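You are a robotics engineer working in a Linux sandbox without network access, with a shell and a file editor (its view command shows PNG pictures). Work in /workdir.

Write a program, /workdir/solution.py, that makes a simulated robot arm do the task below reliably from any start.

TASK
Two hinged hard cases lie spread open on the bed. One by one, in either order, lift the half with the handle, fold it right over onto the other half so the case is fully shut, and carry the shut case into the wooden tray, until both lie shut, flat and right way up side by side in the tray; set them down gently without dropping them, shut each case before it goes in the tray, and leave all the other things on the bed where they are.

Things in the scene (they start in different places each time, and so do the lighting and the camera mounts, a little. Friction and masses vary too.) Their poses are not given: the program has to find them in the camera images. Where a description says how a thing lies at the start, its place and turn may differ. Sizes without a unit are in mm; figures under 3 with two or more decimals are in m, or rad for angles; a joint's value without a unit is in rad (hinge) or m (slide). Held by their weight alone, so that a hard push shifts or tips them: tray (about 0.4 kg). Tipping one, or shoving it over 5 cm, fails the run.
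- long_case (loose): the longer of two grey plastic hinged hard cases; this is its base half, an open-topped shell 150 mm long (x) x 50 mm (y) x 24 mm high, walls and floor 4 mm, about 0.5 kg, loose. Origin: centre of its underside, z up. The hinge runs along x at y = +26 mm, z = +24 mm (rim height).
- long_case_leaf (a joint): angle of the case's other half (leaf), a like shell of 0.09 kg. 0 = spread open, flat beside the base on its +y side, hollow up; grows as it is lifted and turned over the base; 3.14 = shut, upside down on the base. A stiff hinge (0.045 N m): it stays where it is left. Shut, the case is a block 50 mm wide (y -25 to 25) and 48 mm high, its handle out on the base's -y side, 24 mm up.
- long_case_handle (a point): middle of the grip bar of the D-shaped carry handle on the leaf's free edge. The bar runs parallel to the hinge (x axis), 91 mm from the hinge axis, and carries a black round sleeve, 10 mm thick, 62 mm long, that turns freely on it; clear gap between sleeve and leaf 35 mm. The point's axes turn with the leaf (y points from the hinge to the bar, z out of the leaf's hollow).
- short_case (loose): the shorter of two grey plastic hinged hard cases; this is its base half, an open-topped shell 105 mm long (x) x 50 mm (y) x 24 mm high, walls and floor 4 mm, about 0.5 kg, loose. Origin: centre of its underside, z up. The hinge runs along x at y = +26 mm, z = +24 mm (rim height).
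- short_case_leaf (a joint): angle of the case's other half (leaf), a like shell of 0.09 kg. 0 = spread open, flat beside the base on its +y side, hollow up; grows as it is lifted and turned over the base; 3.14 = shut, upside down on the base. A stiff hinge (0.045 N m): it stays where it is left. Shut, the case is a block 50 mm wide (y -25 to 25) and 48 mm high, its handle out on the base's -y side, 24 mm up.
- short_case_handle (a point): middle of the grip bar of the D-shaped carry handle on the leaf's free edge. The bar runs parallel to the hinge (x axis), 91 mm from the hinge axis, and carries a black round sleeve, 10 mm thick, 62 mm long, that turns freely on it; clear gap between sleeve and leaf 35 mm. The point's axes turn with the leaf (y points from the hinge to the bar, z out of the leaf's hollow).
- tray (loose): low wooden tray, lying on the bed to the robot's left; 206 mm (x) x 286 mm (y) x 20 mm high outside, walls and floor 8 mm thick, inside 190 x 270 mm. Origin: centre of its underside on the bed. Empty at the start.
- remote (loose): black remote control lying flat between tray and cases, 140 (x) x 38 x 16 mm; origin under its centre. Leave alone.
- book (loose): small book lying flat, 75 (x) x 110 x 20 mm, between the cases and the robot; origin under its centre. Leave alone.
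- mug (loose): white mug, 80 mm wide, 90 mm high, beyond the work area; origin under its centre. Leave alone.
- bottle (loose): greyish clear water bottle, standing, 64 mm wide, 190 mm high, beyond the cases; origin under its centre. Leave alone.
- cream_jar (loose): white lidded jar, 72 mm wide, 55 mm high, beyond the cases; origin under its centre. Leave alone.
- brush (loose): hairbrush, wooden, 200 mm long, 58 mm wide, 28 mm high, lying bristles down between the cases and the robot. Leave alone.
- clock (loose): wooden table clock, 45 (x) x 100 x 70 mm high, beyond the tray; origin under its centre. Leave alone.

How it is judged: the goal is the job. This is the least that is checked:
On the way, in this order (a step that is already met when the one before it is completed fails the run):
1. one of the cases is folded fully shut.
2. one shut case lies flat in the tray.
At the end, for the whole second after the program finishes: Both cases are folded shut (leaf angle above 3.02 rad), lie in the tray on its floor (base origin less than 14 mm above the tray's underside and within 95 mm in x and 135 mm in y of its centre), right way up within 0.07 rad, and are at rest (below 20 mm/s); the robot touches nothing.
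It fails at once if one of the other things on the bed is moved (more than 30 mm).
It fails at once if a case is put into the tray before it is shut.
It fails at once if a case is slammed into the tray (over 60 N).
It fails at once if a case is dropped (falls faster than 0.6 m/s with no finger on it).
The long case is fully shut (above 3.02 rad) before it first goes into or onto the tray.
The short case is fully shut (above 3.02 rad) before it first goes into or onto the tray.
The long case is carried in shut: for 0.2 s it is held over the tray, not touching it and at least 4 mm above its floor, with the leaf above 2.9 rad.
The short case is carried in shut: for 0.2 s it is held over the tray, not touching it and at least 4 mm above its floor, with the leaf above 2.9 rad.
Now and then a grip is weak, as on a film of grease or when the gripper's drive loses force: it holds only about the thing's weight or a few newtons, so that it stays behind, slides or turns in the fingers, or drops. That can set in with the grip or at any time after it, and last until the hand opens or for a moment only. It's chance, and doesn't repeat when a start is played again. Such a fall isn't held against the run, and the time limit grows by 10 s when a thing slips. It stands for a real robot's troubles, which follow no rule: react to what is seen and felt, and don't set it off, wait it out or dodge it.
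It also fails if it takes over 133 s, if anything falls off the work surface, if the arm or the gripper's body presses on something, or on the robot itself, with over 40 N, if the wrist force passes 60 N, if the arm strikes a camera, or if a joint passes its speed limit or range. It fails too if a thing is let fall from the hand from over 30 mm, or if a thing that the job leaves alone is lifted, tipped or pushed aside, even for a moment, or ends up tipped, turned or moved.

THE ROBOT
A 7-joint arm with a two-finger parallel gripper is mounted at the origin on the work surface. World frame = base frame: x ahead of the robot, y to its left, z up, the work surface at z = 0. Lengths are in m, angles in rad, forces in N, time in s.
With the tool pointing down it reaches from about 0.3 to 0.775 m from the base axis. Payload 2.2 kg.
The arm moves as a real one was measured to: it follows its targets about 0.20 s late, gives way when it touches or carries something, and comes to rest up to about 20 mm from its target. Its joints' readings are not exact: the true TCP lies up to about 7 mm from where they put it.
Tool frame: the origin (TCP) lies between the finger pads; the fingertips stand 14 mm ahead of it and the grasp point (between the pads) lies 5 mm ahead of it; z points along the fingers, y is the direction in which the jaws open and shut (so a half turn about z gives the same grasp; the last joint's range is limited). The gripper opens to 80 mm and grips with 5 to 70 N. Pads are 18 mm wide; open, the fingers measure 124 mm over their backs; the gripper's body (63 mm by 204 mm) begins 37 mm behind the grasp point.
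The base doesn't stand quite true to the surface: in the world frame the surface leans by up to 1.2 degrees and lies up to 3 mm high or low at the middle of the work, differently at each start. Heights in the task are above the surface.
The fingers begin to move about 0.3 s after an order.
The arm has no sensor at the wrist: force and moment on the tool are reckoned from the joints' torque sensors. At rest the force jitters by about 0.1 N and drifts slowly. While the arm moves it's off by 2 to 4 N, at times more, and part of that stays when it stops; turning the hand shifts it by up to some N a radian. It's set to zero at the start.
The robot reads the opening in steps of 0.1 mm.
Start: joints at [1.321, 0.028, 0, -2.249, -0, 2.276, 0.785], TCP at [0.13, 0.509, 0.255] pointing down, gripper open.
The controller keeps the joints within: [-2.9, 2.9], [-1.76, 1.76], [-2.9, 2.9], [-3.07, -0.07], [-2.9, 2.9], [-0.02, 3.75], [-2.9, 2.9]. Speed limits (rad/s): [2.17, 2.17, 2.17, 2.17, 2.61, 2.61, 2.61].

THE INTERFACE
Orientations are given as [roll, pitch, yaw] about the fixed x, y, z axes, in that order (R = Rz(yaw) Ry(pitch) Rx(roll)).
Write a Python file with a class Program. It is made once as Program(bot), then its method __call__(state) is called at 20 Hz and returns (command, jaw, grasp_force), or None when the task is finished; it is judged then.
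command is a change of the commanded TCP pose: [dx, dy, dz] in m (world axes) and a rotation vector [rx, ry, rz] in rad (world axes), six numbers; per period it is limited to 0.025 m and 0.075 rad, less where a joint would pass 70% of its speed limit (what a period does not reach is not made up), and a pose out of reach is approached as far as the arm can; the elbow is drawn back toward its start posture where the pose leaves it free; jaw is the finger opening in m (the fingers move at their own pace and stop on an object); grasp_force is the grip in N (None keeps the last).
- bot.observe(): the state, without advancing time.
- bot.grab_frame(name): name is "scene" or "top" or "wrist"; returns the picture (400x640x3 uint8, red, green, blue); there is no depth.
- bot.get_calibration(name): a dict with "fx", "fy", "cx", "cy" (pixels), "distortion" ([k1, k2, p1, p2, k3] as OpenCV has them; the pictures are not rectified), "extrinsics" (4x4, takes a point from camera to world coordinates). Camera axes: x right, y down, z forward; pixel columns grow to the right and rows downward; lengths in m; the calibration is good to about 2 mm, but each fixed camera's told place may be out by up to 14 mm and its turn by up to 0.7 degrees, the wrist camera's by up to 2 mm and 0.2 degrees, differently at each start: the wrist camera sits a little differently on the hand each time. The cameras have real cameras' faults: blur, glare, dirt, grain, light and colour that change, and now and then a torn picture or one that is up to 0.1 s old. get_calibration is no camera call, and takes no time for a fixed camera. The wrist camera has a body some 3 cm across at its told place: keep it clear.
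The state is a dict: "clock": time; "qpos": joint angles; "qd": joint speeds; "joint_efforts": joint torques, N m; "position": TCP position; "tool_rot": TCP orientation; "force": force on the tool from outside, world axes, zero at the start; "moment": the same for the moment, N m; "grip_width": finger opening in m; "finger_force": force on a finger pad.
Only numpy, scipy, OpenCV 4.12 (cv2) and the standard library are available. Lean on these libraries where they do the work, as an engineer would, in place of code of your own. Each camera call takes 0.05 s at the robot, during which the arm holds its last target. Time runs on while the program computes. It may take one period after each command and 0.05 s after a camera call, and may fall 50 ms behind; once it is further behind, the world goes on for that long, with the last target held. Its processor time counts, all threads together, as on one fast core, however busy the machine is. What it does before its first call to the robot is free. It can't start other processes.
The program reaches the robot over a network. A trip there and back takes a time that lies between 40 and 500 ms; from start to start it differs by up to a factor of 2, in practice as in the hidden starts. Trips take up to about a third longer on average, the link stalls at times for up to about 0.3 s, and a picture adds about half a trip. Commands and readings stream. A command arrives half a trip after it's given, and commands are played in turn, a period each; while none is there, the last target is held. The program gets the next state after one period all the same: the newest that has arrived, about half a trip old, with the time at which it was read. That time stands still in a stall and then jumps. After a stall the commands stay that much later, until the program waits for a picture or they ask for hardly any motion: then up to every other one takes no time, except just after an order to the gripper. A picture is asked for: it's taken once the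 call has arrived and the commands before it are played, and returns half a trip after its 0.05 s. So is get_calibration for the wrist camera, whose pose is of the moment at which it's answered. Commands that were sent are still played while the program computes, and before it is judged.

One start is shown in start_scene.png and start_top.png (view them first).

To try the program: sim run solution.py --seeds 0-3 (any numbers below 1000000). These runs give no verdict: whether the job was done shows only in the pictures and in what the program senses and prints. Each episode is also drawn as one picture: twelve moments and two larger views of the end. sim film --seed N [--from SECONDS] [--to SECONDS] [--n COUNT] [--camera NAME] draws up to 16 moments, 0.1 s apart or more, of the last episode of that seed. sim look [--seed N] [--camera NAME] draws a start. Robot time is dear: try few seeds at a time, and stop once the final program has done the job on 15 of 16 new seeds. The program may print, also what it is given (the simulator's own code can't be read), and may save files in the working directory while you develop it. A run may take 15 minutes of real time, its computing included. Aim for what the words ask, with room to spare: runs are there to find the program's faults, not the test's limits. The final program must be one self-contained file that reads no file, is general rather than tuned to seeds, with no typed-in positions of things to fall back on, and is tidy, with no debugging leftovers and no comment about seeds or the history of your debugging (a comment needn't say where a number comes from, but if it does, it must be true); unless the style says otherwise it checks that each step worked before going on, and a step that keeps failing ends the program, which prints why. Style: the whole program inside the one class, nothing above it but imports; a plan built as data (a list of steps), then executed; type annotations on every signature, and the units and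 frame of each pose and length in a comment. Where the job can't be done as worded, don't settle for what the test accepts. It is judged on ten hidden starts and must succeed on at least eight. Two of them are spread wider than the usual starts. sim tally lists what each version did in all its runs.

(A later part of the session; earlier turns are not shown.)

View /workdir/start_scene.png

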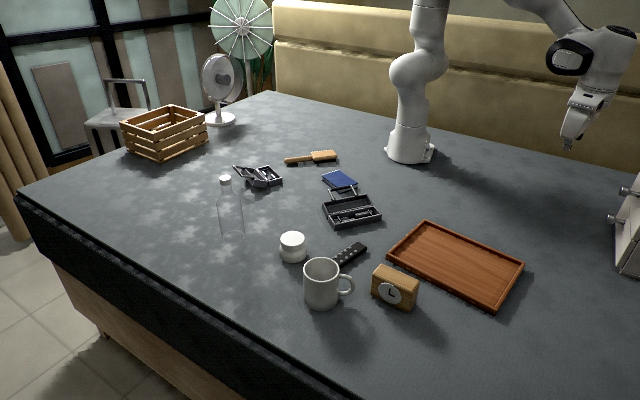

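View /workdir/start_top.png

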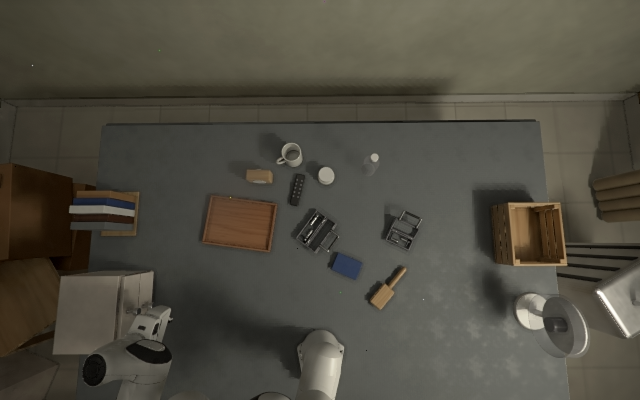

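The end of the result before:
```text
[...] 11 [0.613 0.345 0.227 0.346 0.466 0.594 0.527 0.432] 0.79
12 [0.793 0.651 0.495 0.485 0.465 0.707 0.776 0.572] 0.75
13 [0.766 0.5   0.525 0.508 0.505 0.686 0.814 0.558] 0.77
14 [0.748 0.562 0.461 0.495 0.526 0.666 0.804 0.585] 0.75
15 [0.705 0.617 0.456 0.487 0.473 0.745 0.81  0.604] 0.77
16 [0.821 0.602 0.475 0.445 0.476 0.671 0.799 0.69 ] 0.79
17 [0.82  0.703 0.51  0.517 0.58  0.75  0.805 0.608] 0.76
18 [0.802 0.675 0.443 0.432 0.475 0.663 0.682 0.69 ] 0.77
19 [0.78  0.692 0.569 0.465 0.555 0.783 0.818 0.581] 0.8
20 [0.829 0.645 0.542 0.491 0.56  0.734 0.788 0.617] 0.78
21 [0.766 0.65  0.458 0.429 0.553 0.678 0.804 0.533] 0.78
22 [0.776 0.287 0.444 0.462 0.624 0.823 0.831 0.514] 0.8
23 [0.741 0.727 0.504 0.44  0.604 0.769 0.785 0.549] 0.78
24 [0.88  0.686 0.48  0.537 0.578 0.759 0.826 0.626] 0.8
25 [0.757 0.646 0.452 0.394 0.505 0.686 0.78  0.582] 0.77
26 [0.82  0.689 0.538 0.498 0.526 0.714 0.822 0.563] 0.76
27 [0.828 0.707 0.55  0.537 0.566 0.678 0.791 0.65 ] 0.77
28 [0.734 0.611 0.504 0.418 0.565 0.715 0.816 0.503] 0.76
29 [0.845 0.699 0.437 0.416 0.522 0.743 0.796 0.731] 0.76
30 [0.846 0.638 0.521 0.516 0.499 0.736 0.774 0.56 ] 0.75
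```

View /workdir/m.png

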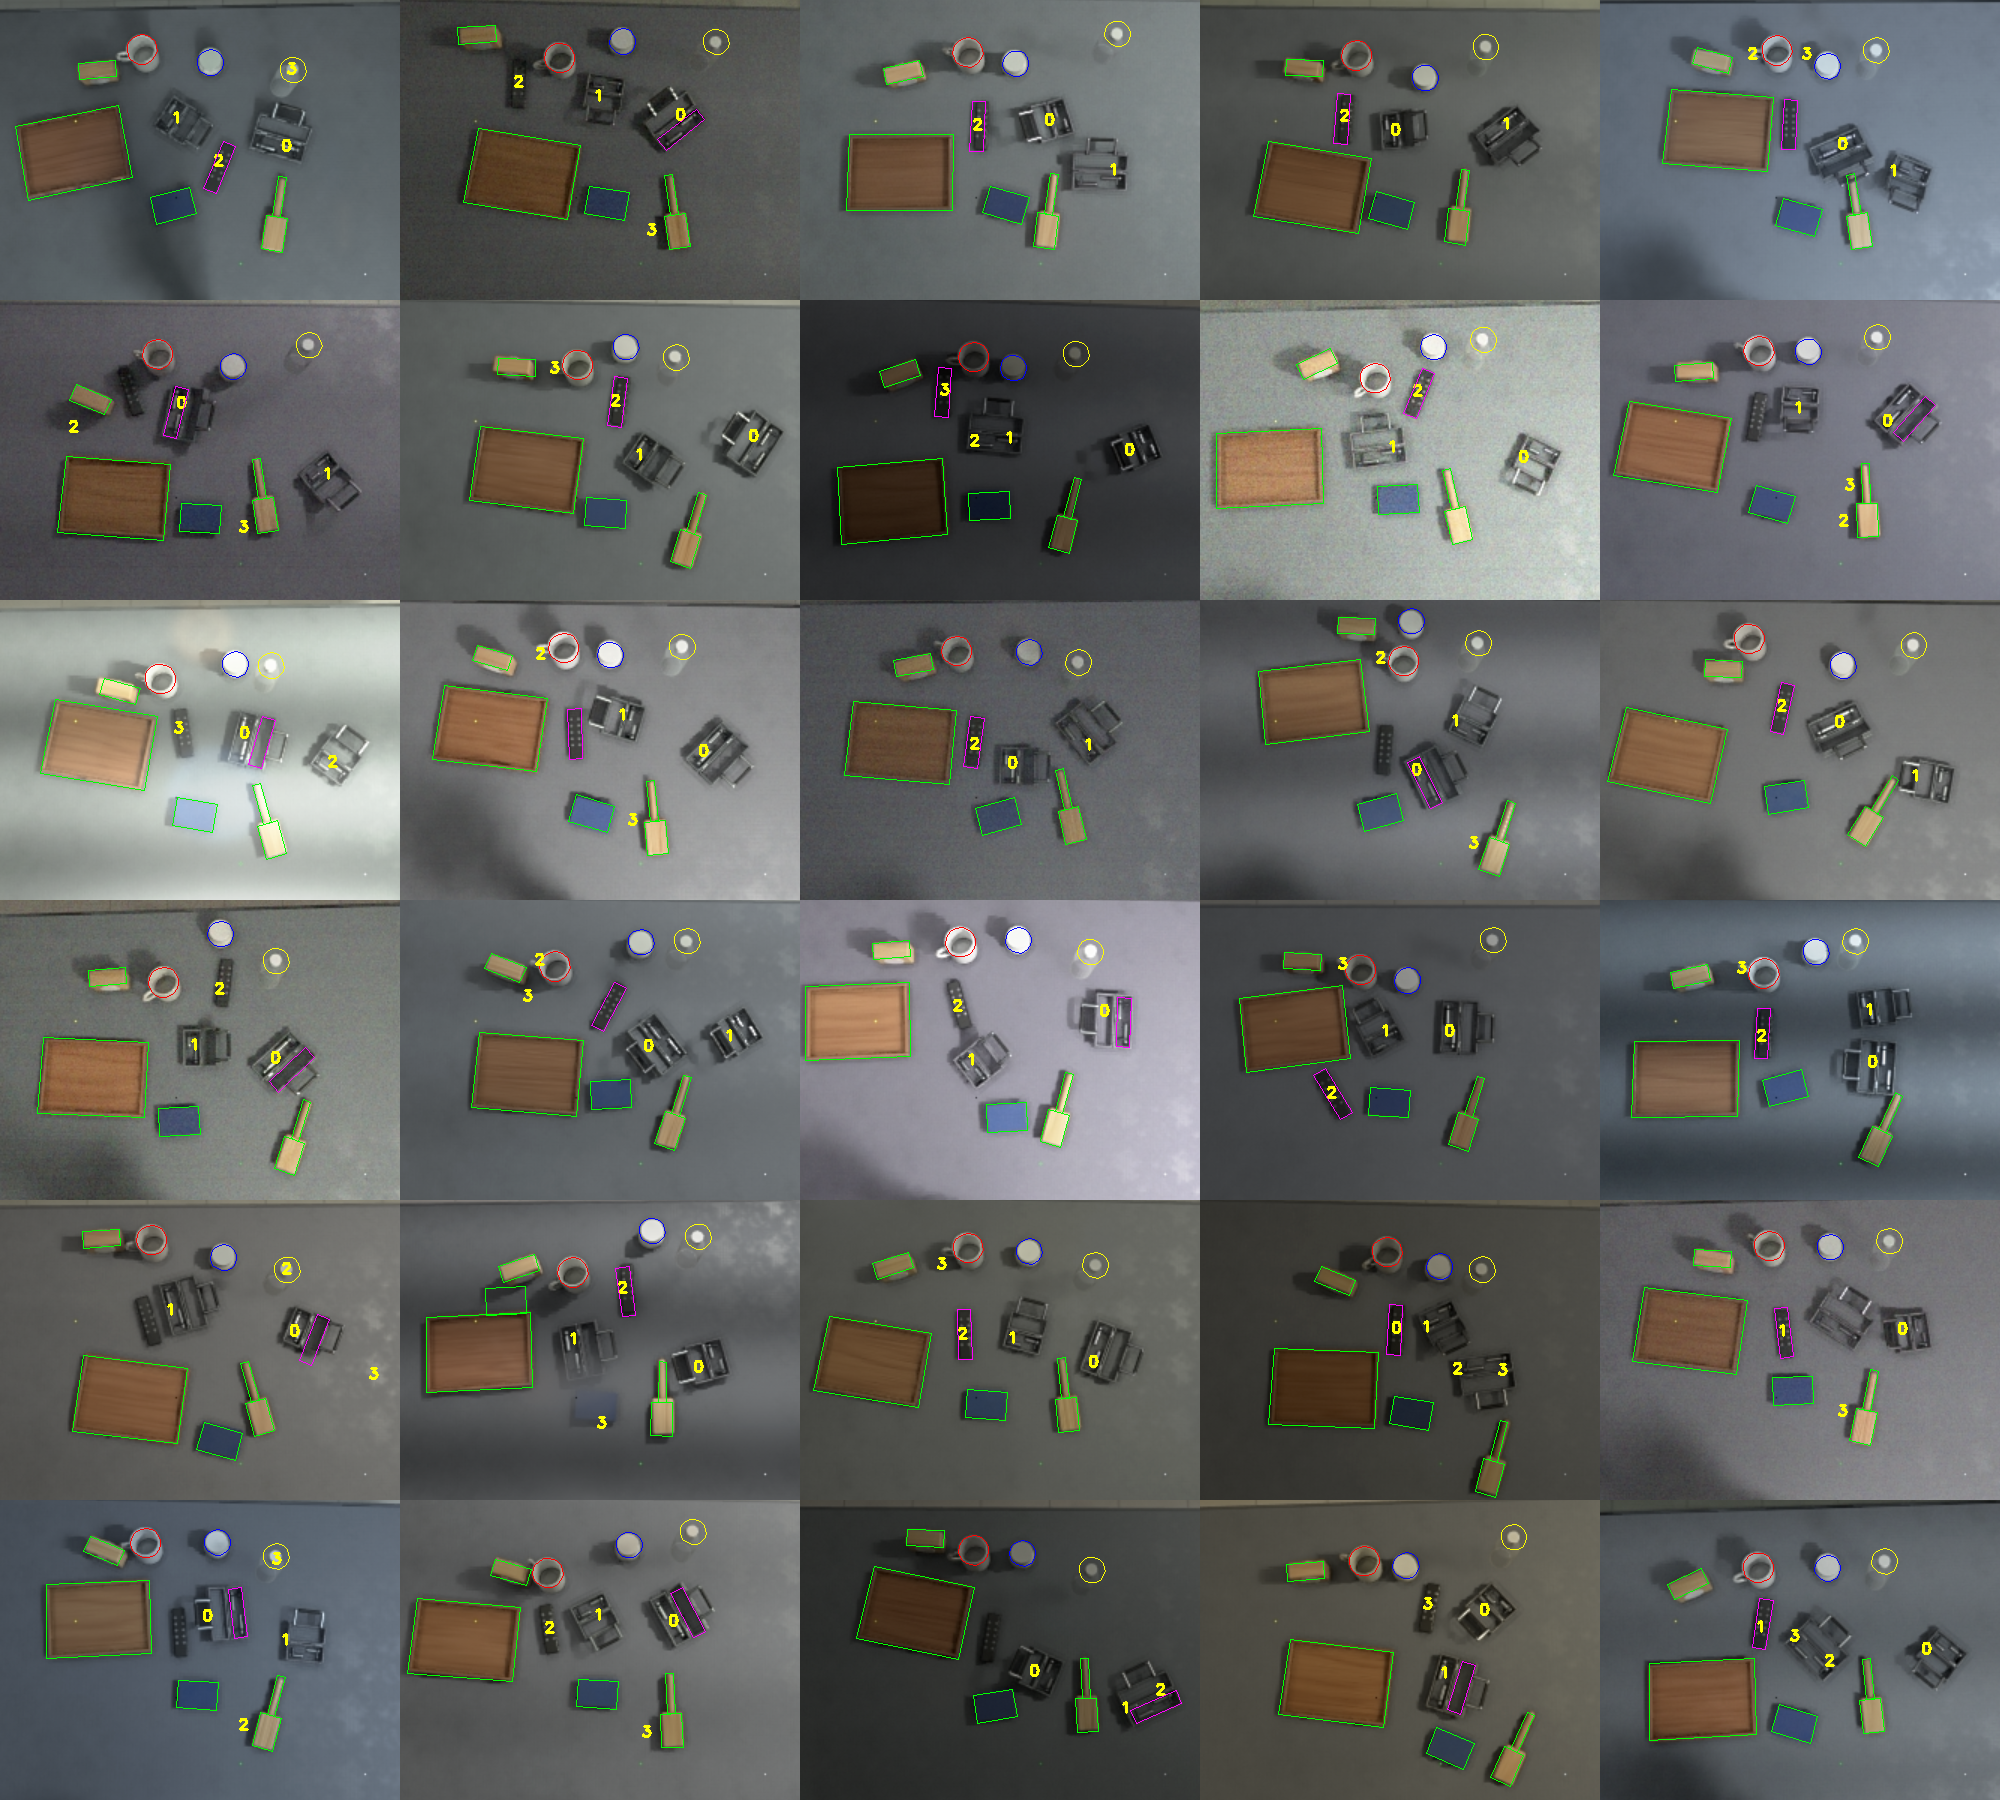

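```bash
cd /workdir && cat > dev/t2.py <<'E'
exec(open('dev/tv.py').read())
cases=[P._case(n,l) for n,l in P.CASE_LENGTHS.items()]; tray=P._tray()
rows=[]
for s in (1,8,9,11,19,22,24):
    sh=pickle.load(open(f'dev/d/s{s}.pkl','rb'))[1]; row=[]
    res={0:[],1:[]}
    for j,(n,im,c,st) in enumerate(sh[3:]):
        v=P._view(n,im,c); big=cv2.undistort(im[:,:,::-1].copy(),np.array([[c['fx'],0,c['cx']],[0,c['fy'],c['cy']],[0,0,1]]),c['distortion'])
        for k,case in enumerate(cases):
            t=time.time()
            if j==0: ctr,h=np.array([.58,-.12,0]),.25
            else: ctr,h=np.r_[res[k][0][0][:2]+.02,0],.1
            p,e,q=P._find_case(v,case,ctr,h,False); res[k].append((p,e,q,time.time()-t))
            if q>.3: draw(big,v,case,p,1,[(0,255,0),(0,255,255)][k])
        row.append(big[:310])
    for k in res:
        for p,e,q,t in res[k]: print(s,k,p[:3]*1e3,p[3:],round(e),round(q,2),round(t,2))
    rows.append(np.hstack(row))
cv2.imwrite('m.png',np.vstack(rows))
E
OMP_NUM_THREADS=1 python3 dev/t2.py
```

View /workdir/m.png

```text
1 0 [ 533.01  -218.641    2.663] [-0.    -0.002  4.381  0.464] 160 0.74 0.51
1 0 [ 510.392 -213.739   -0.407] [ 0.    -0.     3.781  1.794] 4 0.31 0.29
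1 0 [ 534.783 -215.742    2.417] [ 0.    -0.004  4.384  0.461] 161 0.8 0.33
1 1 [634.43   78.135  -1.753] [ 0.    -0.     2.53   0.183] 130 0.77 0.42
1 1 [631.917  79.563   1.206] [-0.002 -0.001  2.539  0.233] 119 0.77 0.26
1 1 [609.175  45.404  -0.458] [0.    0.    5.483 0.561] 19 0.5 0.27
8 0 [547.155  -0.448   0.794] [ 0.001 -0.001  4.618  0.071] 185 0.82 0.5
8 0 [544.887   1.814   2.402] [ 0.002 -0.001  4.62   0.104] 172 0.84 0.37
8 0 [513.655   3.552   0.   ] [0.    0.    2.475 1.   ] 0 0.13 0.25
8 1 [544.892 -23.479   0.076] [0.001 0.    4.615 0.081] 107 0.65 0.43
8 1 [546.936  24.446   2.064] [ 0.001 -0.001  4.621  0.097] 102 0.68 0.29
8 1 [644.339  -7.521  -5.586] [-0.    -0.     1.481  1.645] 39 0.5 0.28
9 0 [522.375  54.212  -1.602] [-0.001  0.     4.798  0.453] 102 0.56 0.53
9 0 [515.718  56.559   1.18 ] [ 0.002 -0.002  4.801 -0.041] 172 0.84 0.34
9 0 [514.375 160.212   0.   ] [0.   0.   2.34 0.  ] 0 0.0 0.25
9 1 [519.236  36.09   -1.984] [-0.    -0.001  4.805  0.045] 78 0.54 0.42
9 1 [514.105  73.879   0.886] [ 0.002 -0.001  4.802 -0.035] 93 0.64 0.29
9 1 [571.236 101.59    0.   ] [0.   0.   2.34 0.  ] 0 0.0 0.2
11 0 [ 563.401 -107.881   -1.302] [ 0.     0.     2.839 -0.046] 128 0.72 0.53
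11 0 [ 562.005 -105.751    0.252] [0.002 0.    2.84  2.113] 115 0.72 0.37
11 0 [ 563.402 -104.946   -0.085] [0.002 0.001 2.858 0.216] 113 0.72 0.35
11 1 [ 561.694 -107.401    3.758] [-0.    -0.     2.849 -0.094] 85 0.63 0.44
11 1 [ 560.613 -105.498    1.052] [ 0.    -0.     5.984  1.111] 98 0.66 0.29
11 1 [ 571.509 -153.697   -4.276] [ 0.    -0.001  6.001  1.889] 83 0.61 0.3
19 0 [ 598.927 -154.366    0.045] [ 0.003  0.     3.063 -0.07 ] 136 0.71 0.56
19 0 [ 596.46  -154.98     0.419] [ 0.001 -0.001  6.192  0.952] 126 0.7 0.35
19 0 [ 599.751 -152.409    1.58 ] [0.001 0.004 3.066 0.085] 156 0.78 0.36
19 1 [562.068  31.525  -3.052] [-0.001  0.     5.178  0.133] 111 0.66 0.44
19 1 [561.141  33.644  -4.642] [0.002 0.    5.174 0.33 ] 87 0.66 0.29
19 1 [542.068  11.525   0.   ] [0.    0.    5.572 1.48 ] 1 0.1 0.23
22 0 [695.113 -62.693  -3.954] [0.    0.    3.15  1.525] 71 0.47 0.6
22 0 [694.633 -56.137  -3.236] [ 0.001 -0.     0.031  1.308] 23 0.41 0.34
22 0 [693.219 -72.042  -4.161] [ 0.001 -0.001  3.169  1.112] 47 0.44 0.32
22 1 [672.817 -63.019  -3.363] [-0.     0.001  3.166  1.525] 65 0.49 0.48
22 1 [671.75  -58.222  -3.399] [ 0.    -0.002  6.26   1.263] 30 0.41 0.23
22 1 [686.261 -74.732   1.323] [-0.    -0.001  3.162  1.109] 41 0.43 0.27
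24 0 [ 494.874 -217.413   -4.995] [0.002 0.001 4.849 1.315] 125 0.66 0.53
24 0 [ 589.225 -134.883   -5.047] [ 0.001 -0.     5.146  1.27 ] 18 0.31 0.34
24 0 [ 493.52  -215.772   -8.602] [ 0.003 -0.     4.854  1.053] 91 0.59 0.34
24 1 [631.23  -87.275  -0.478] [-0.001 -0.     2.011  0.408] 104 0.66 0.42
24 1 [627.952 -86.839   1.193] [-0.    -0.     2.008  0.343] 96 0.7 0.28
24 1 [631.789 -86.574   0.127] [-0.     0.002  2.014  0.426] 92 0.69 0.28
```

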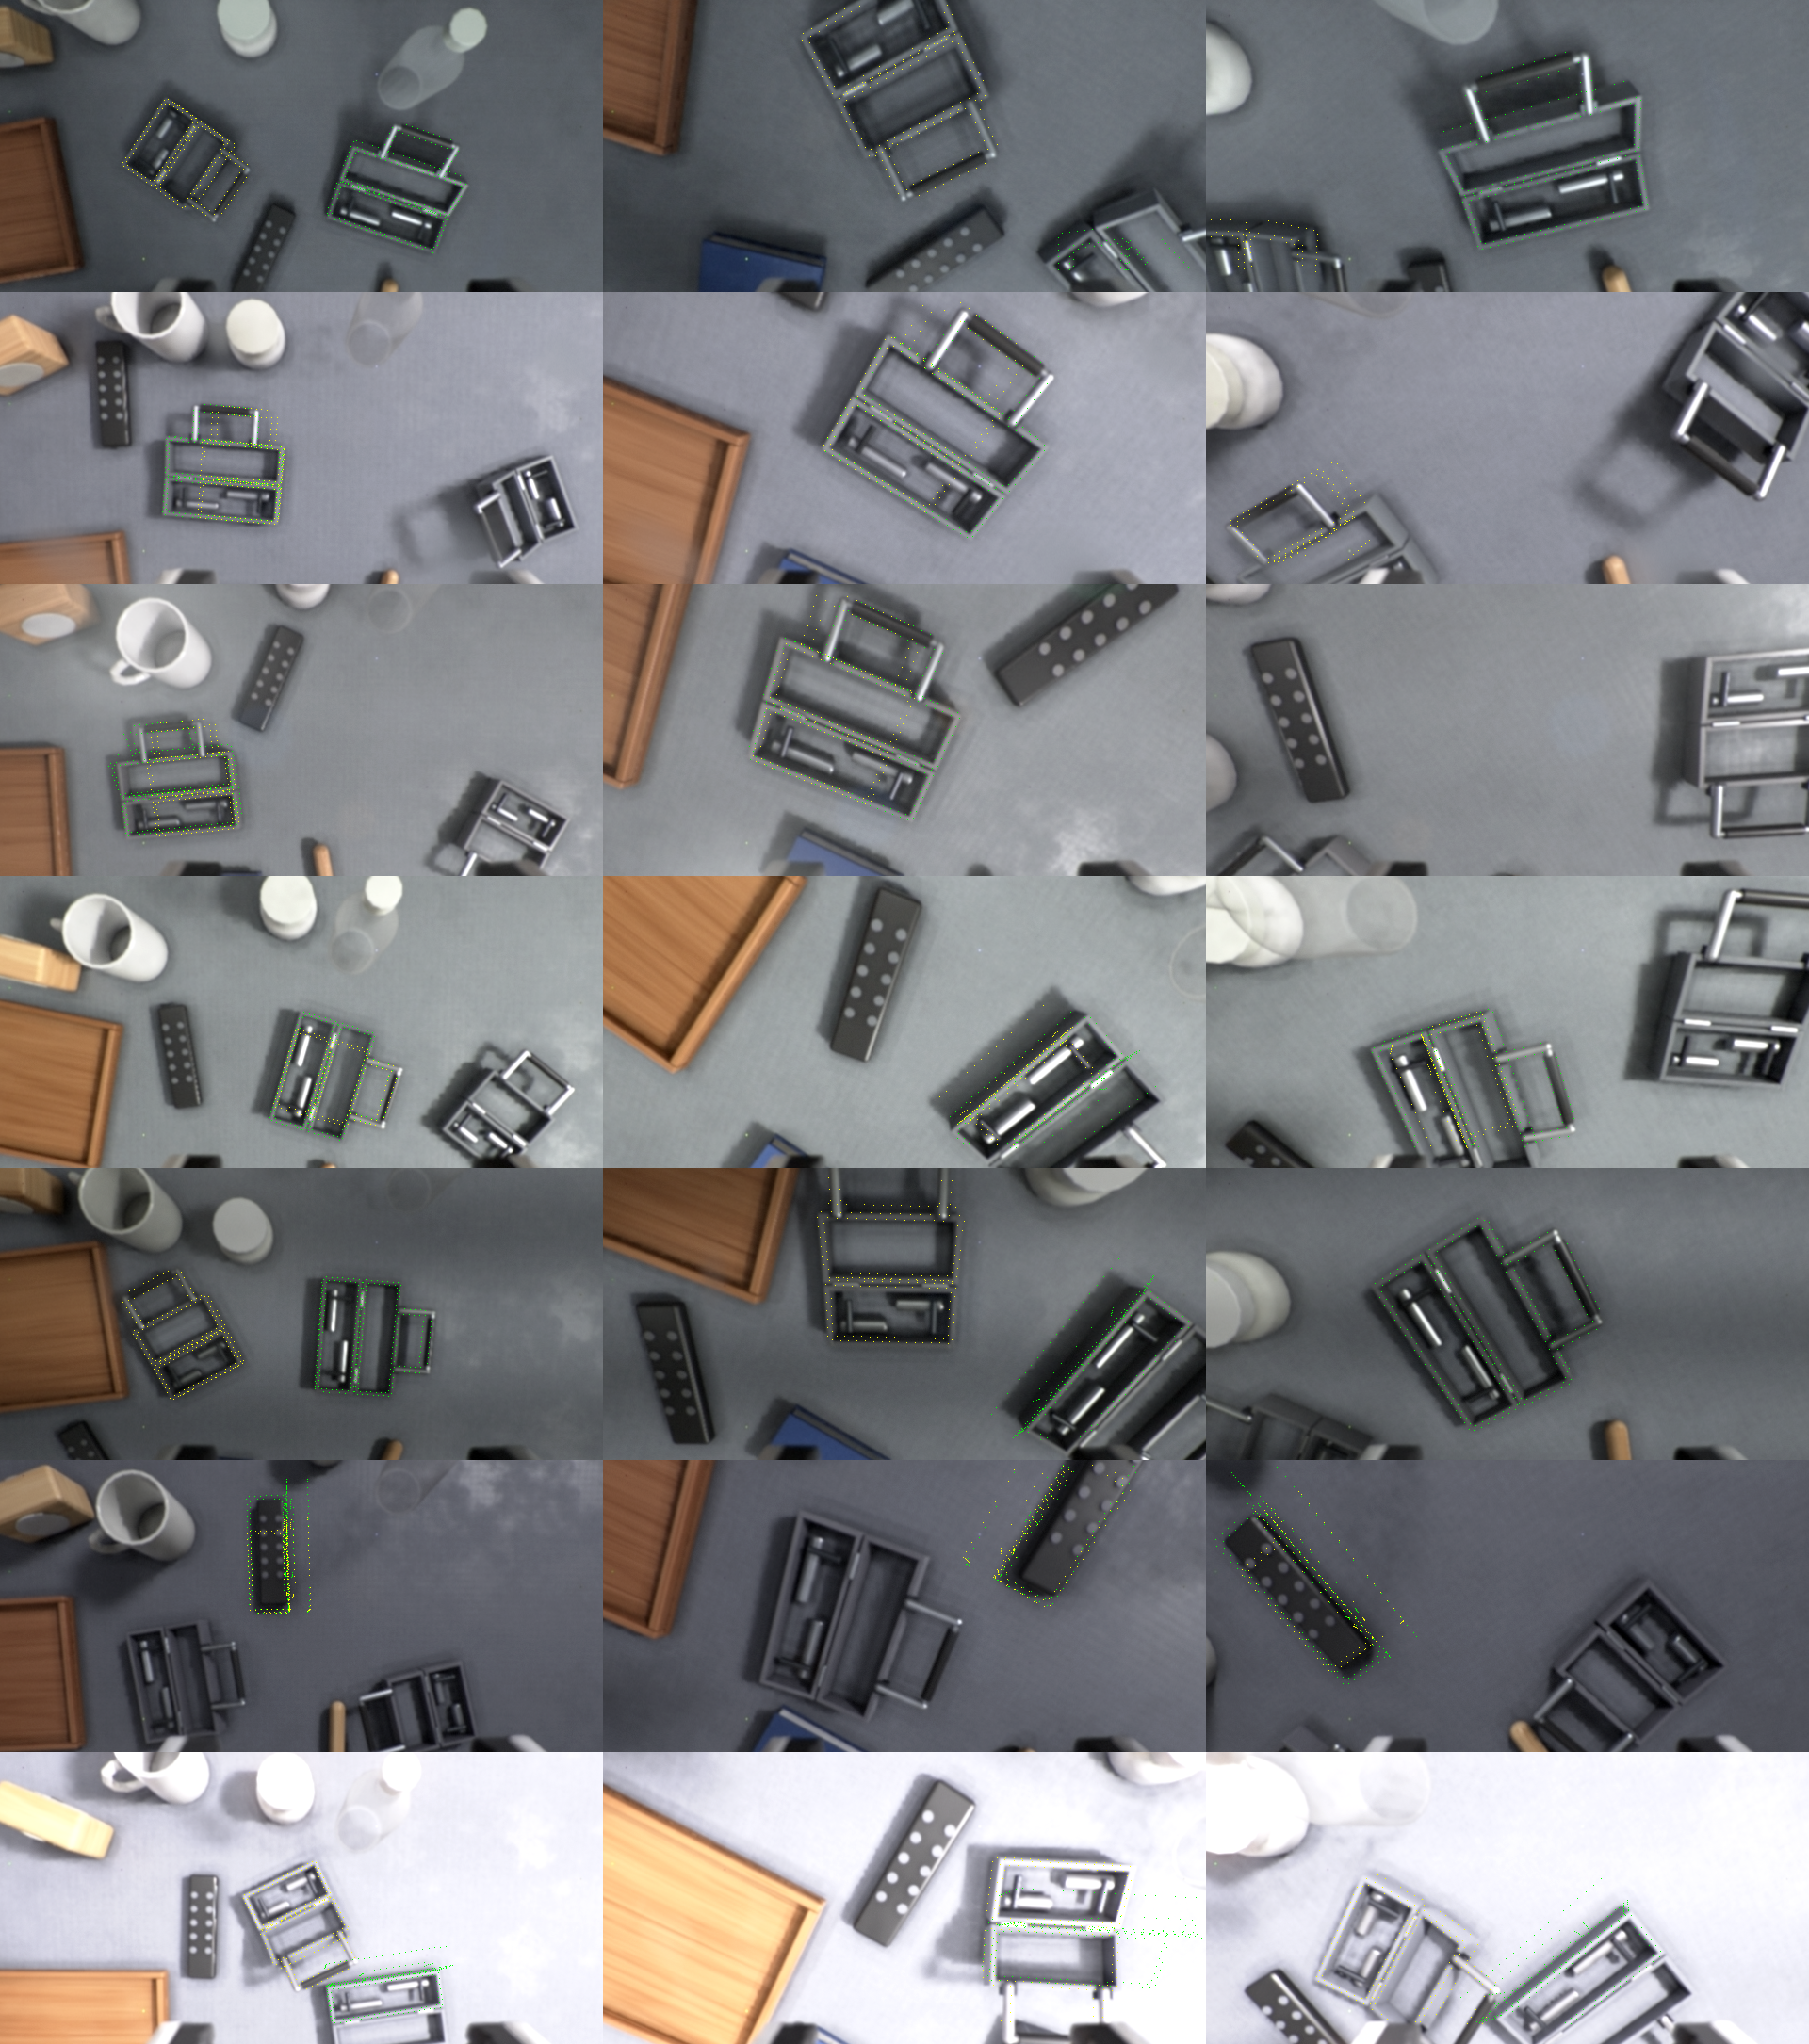

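```bash
cd /workdir && cat > dev/t3.py <<'E'
exec(open('dev/tv.py').read())
cases=[P._case(n,l) for n,l in P.CASE_LENGTHS.items()]
out=[]
for s,j,k,c0 in [(1,5,0,(.535,-.215)),(8,4,0,(.545,0)),(9,4,0,(.515,.056)),(19,5,0,(.6,-.15)),(22,4,0,(.52,0.03)),(22,5,1,(.5,-.27))]:
    n,im,c,st=pickle.load(open(f'dev/d/s{s}.pkl','rb'))[1][j]
    v=P._view(n,im,c); big=cv2.undistort(im[:,:,::-1].copy(),np.array([[c['fx'],0,c['cx']],[0,c['fy'],c['cy']],[0,0,1]]),c['distortion'])
    v=v._replace(rows=340)
    p,e,q=P._find_case(v,cases[k],np.r_[c0,0],.08,False); print(p,e,q)
    big=cv2.resize(cv2.convertScaleAbs(big,alpha=120/big.mean()),None,fx=2.5,fy=2.5,interpolation=cv2.INTER_CUBIC); draw(big,v,cases[k],p,2.5)
    m=(P._project(v,cases[k],p[None])[0][0].mean(0)*2.5).astype(int)
    out.append(cv2.getRectSubPix(big,(660,660),(float(m[0]),float(m[1]))))
cv2.imwrite('m.png',np.vstack([np.hstack(out[:3]),np.hstack(out[3:])]))
E
OMP_NUM_THREADS=1 python3 dev/t3.py
```

View /workdir/m.png

```text
[ 0.535 -0.216  0.002  0.001 -0.002  4.382  0.459] 161.78232127368494 0.8021580930842489
[ 0.545  0.002  0.003  0.002 -0.001  4.62   0.096] 172.57715542123807 0.8390005304479116
[ 0.516  0.057  0.001  0.002 -0.002  4.801 -0.042] 172.06485016048788 0.8372520483293102
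[ 0.6   -0.152  0.001  0.     0.002  3.072  0.073] 154.4109374663339 0.7769997865745184
[ 0.523  0.091 -0.002  0.    -0.001  3.293  0.221] 165.84014758432124 0.7901959204701018
[ 0.497 -0.301  0.001 -0.003  0.001  0.225  0.179] 151.36813966992096 0.8148064913056753
```

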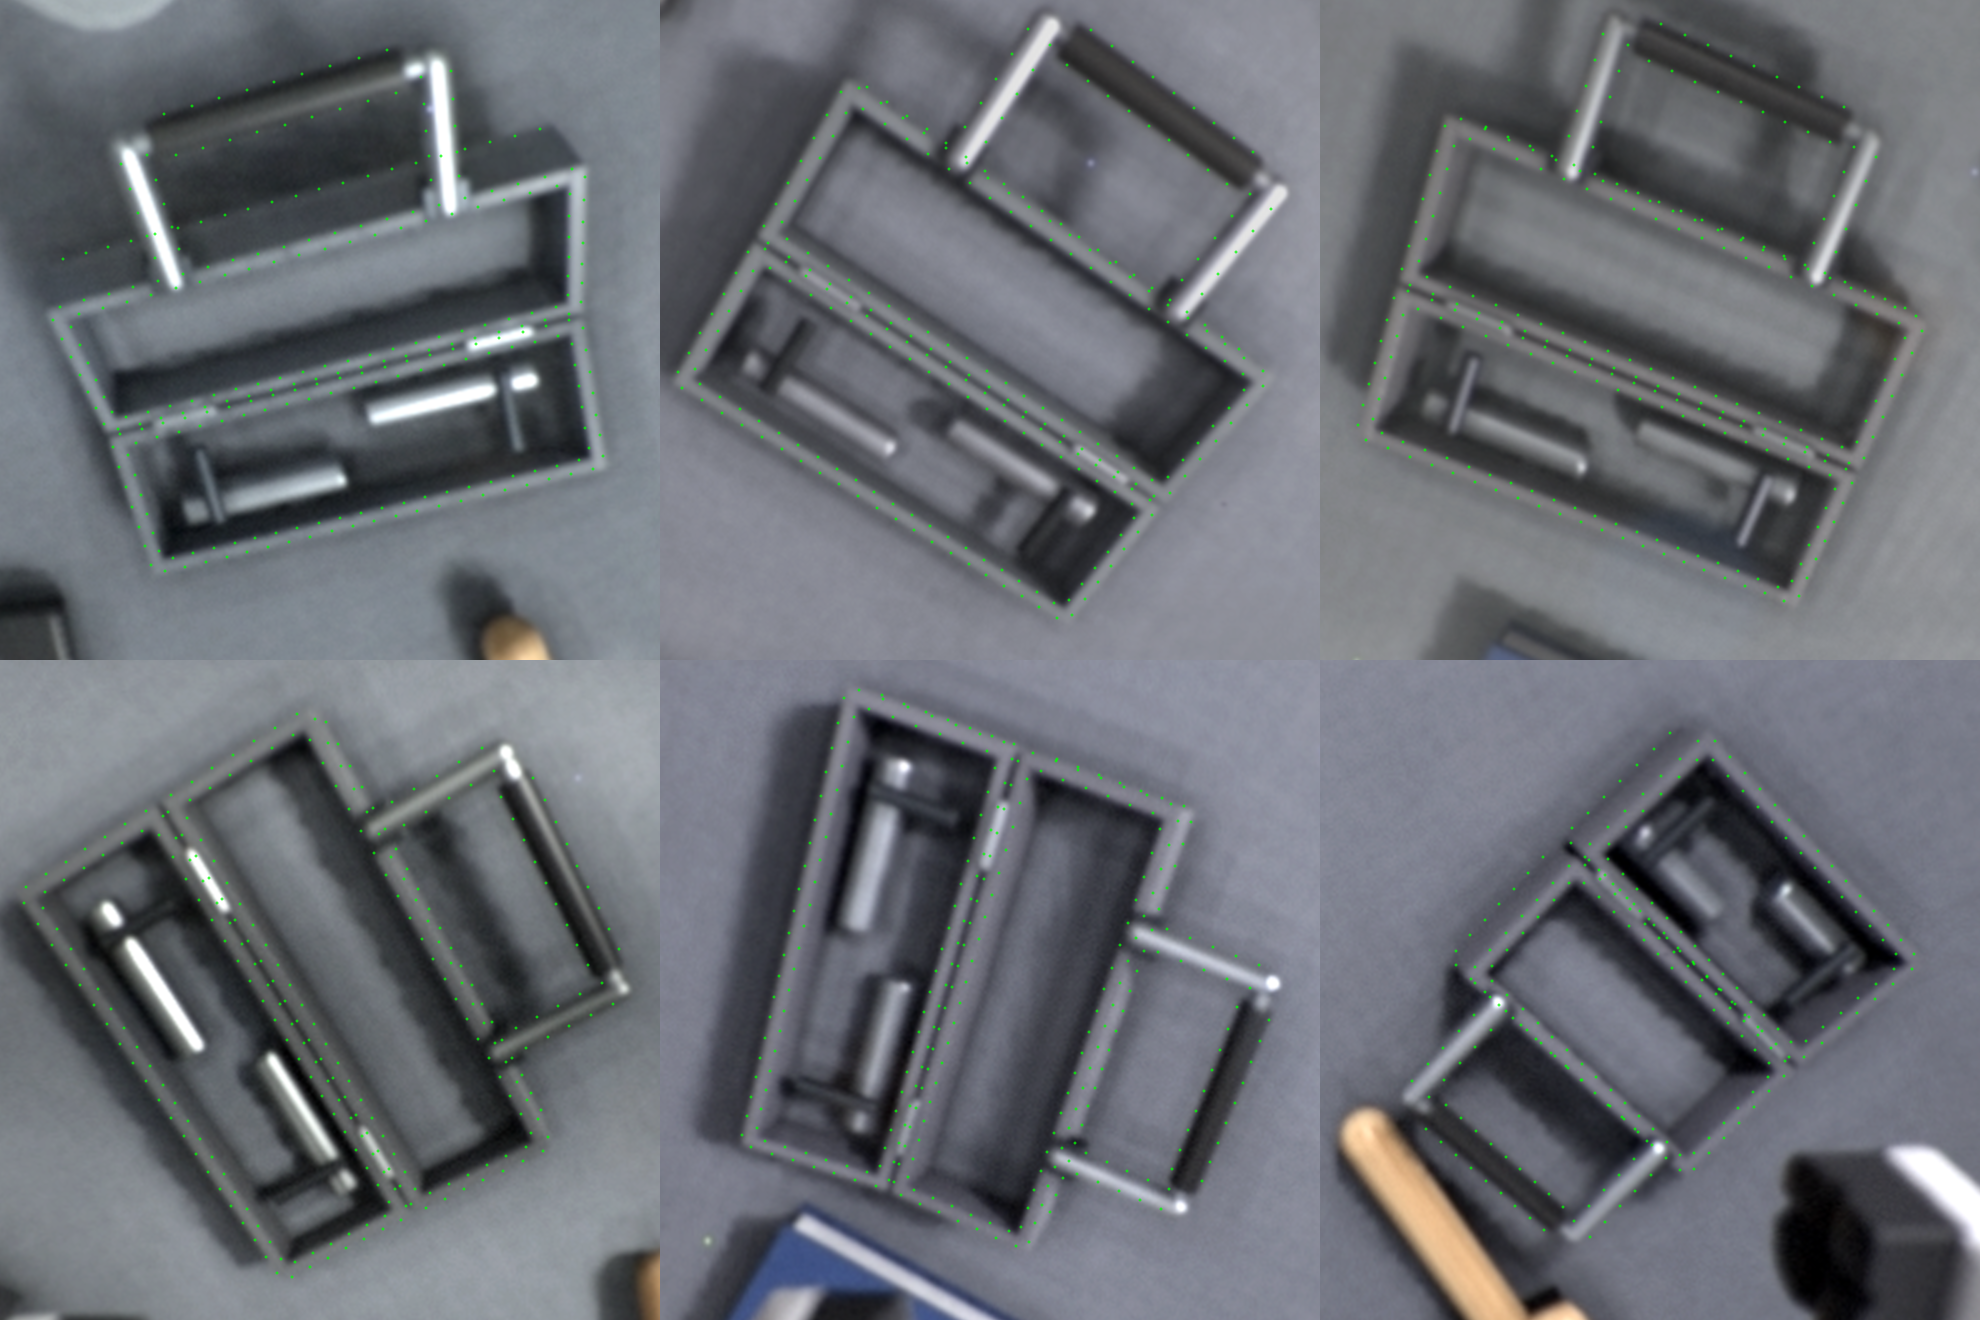

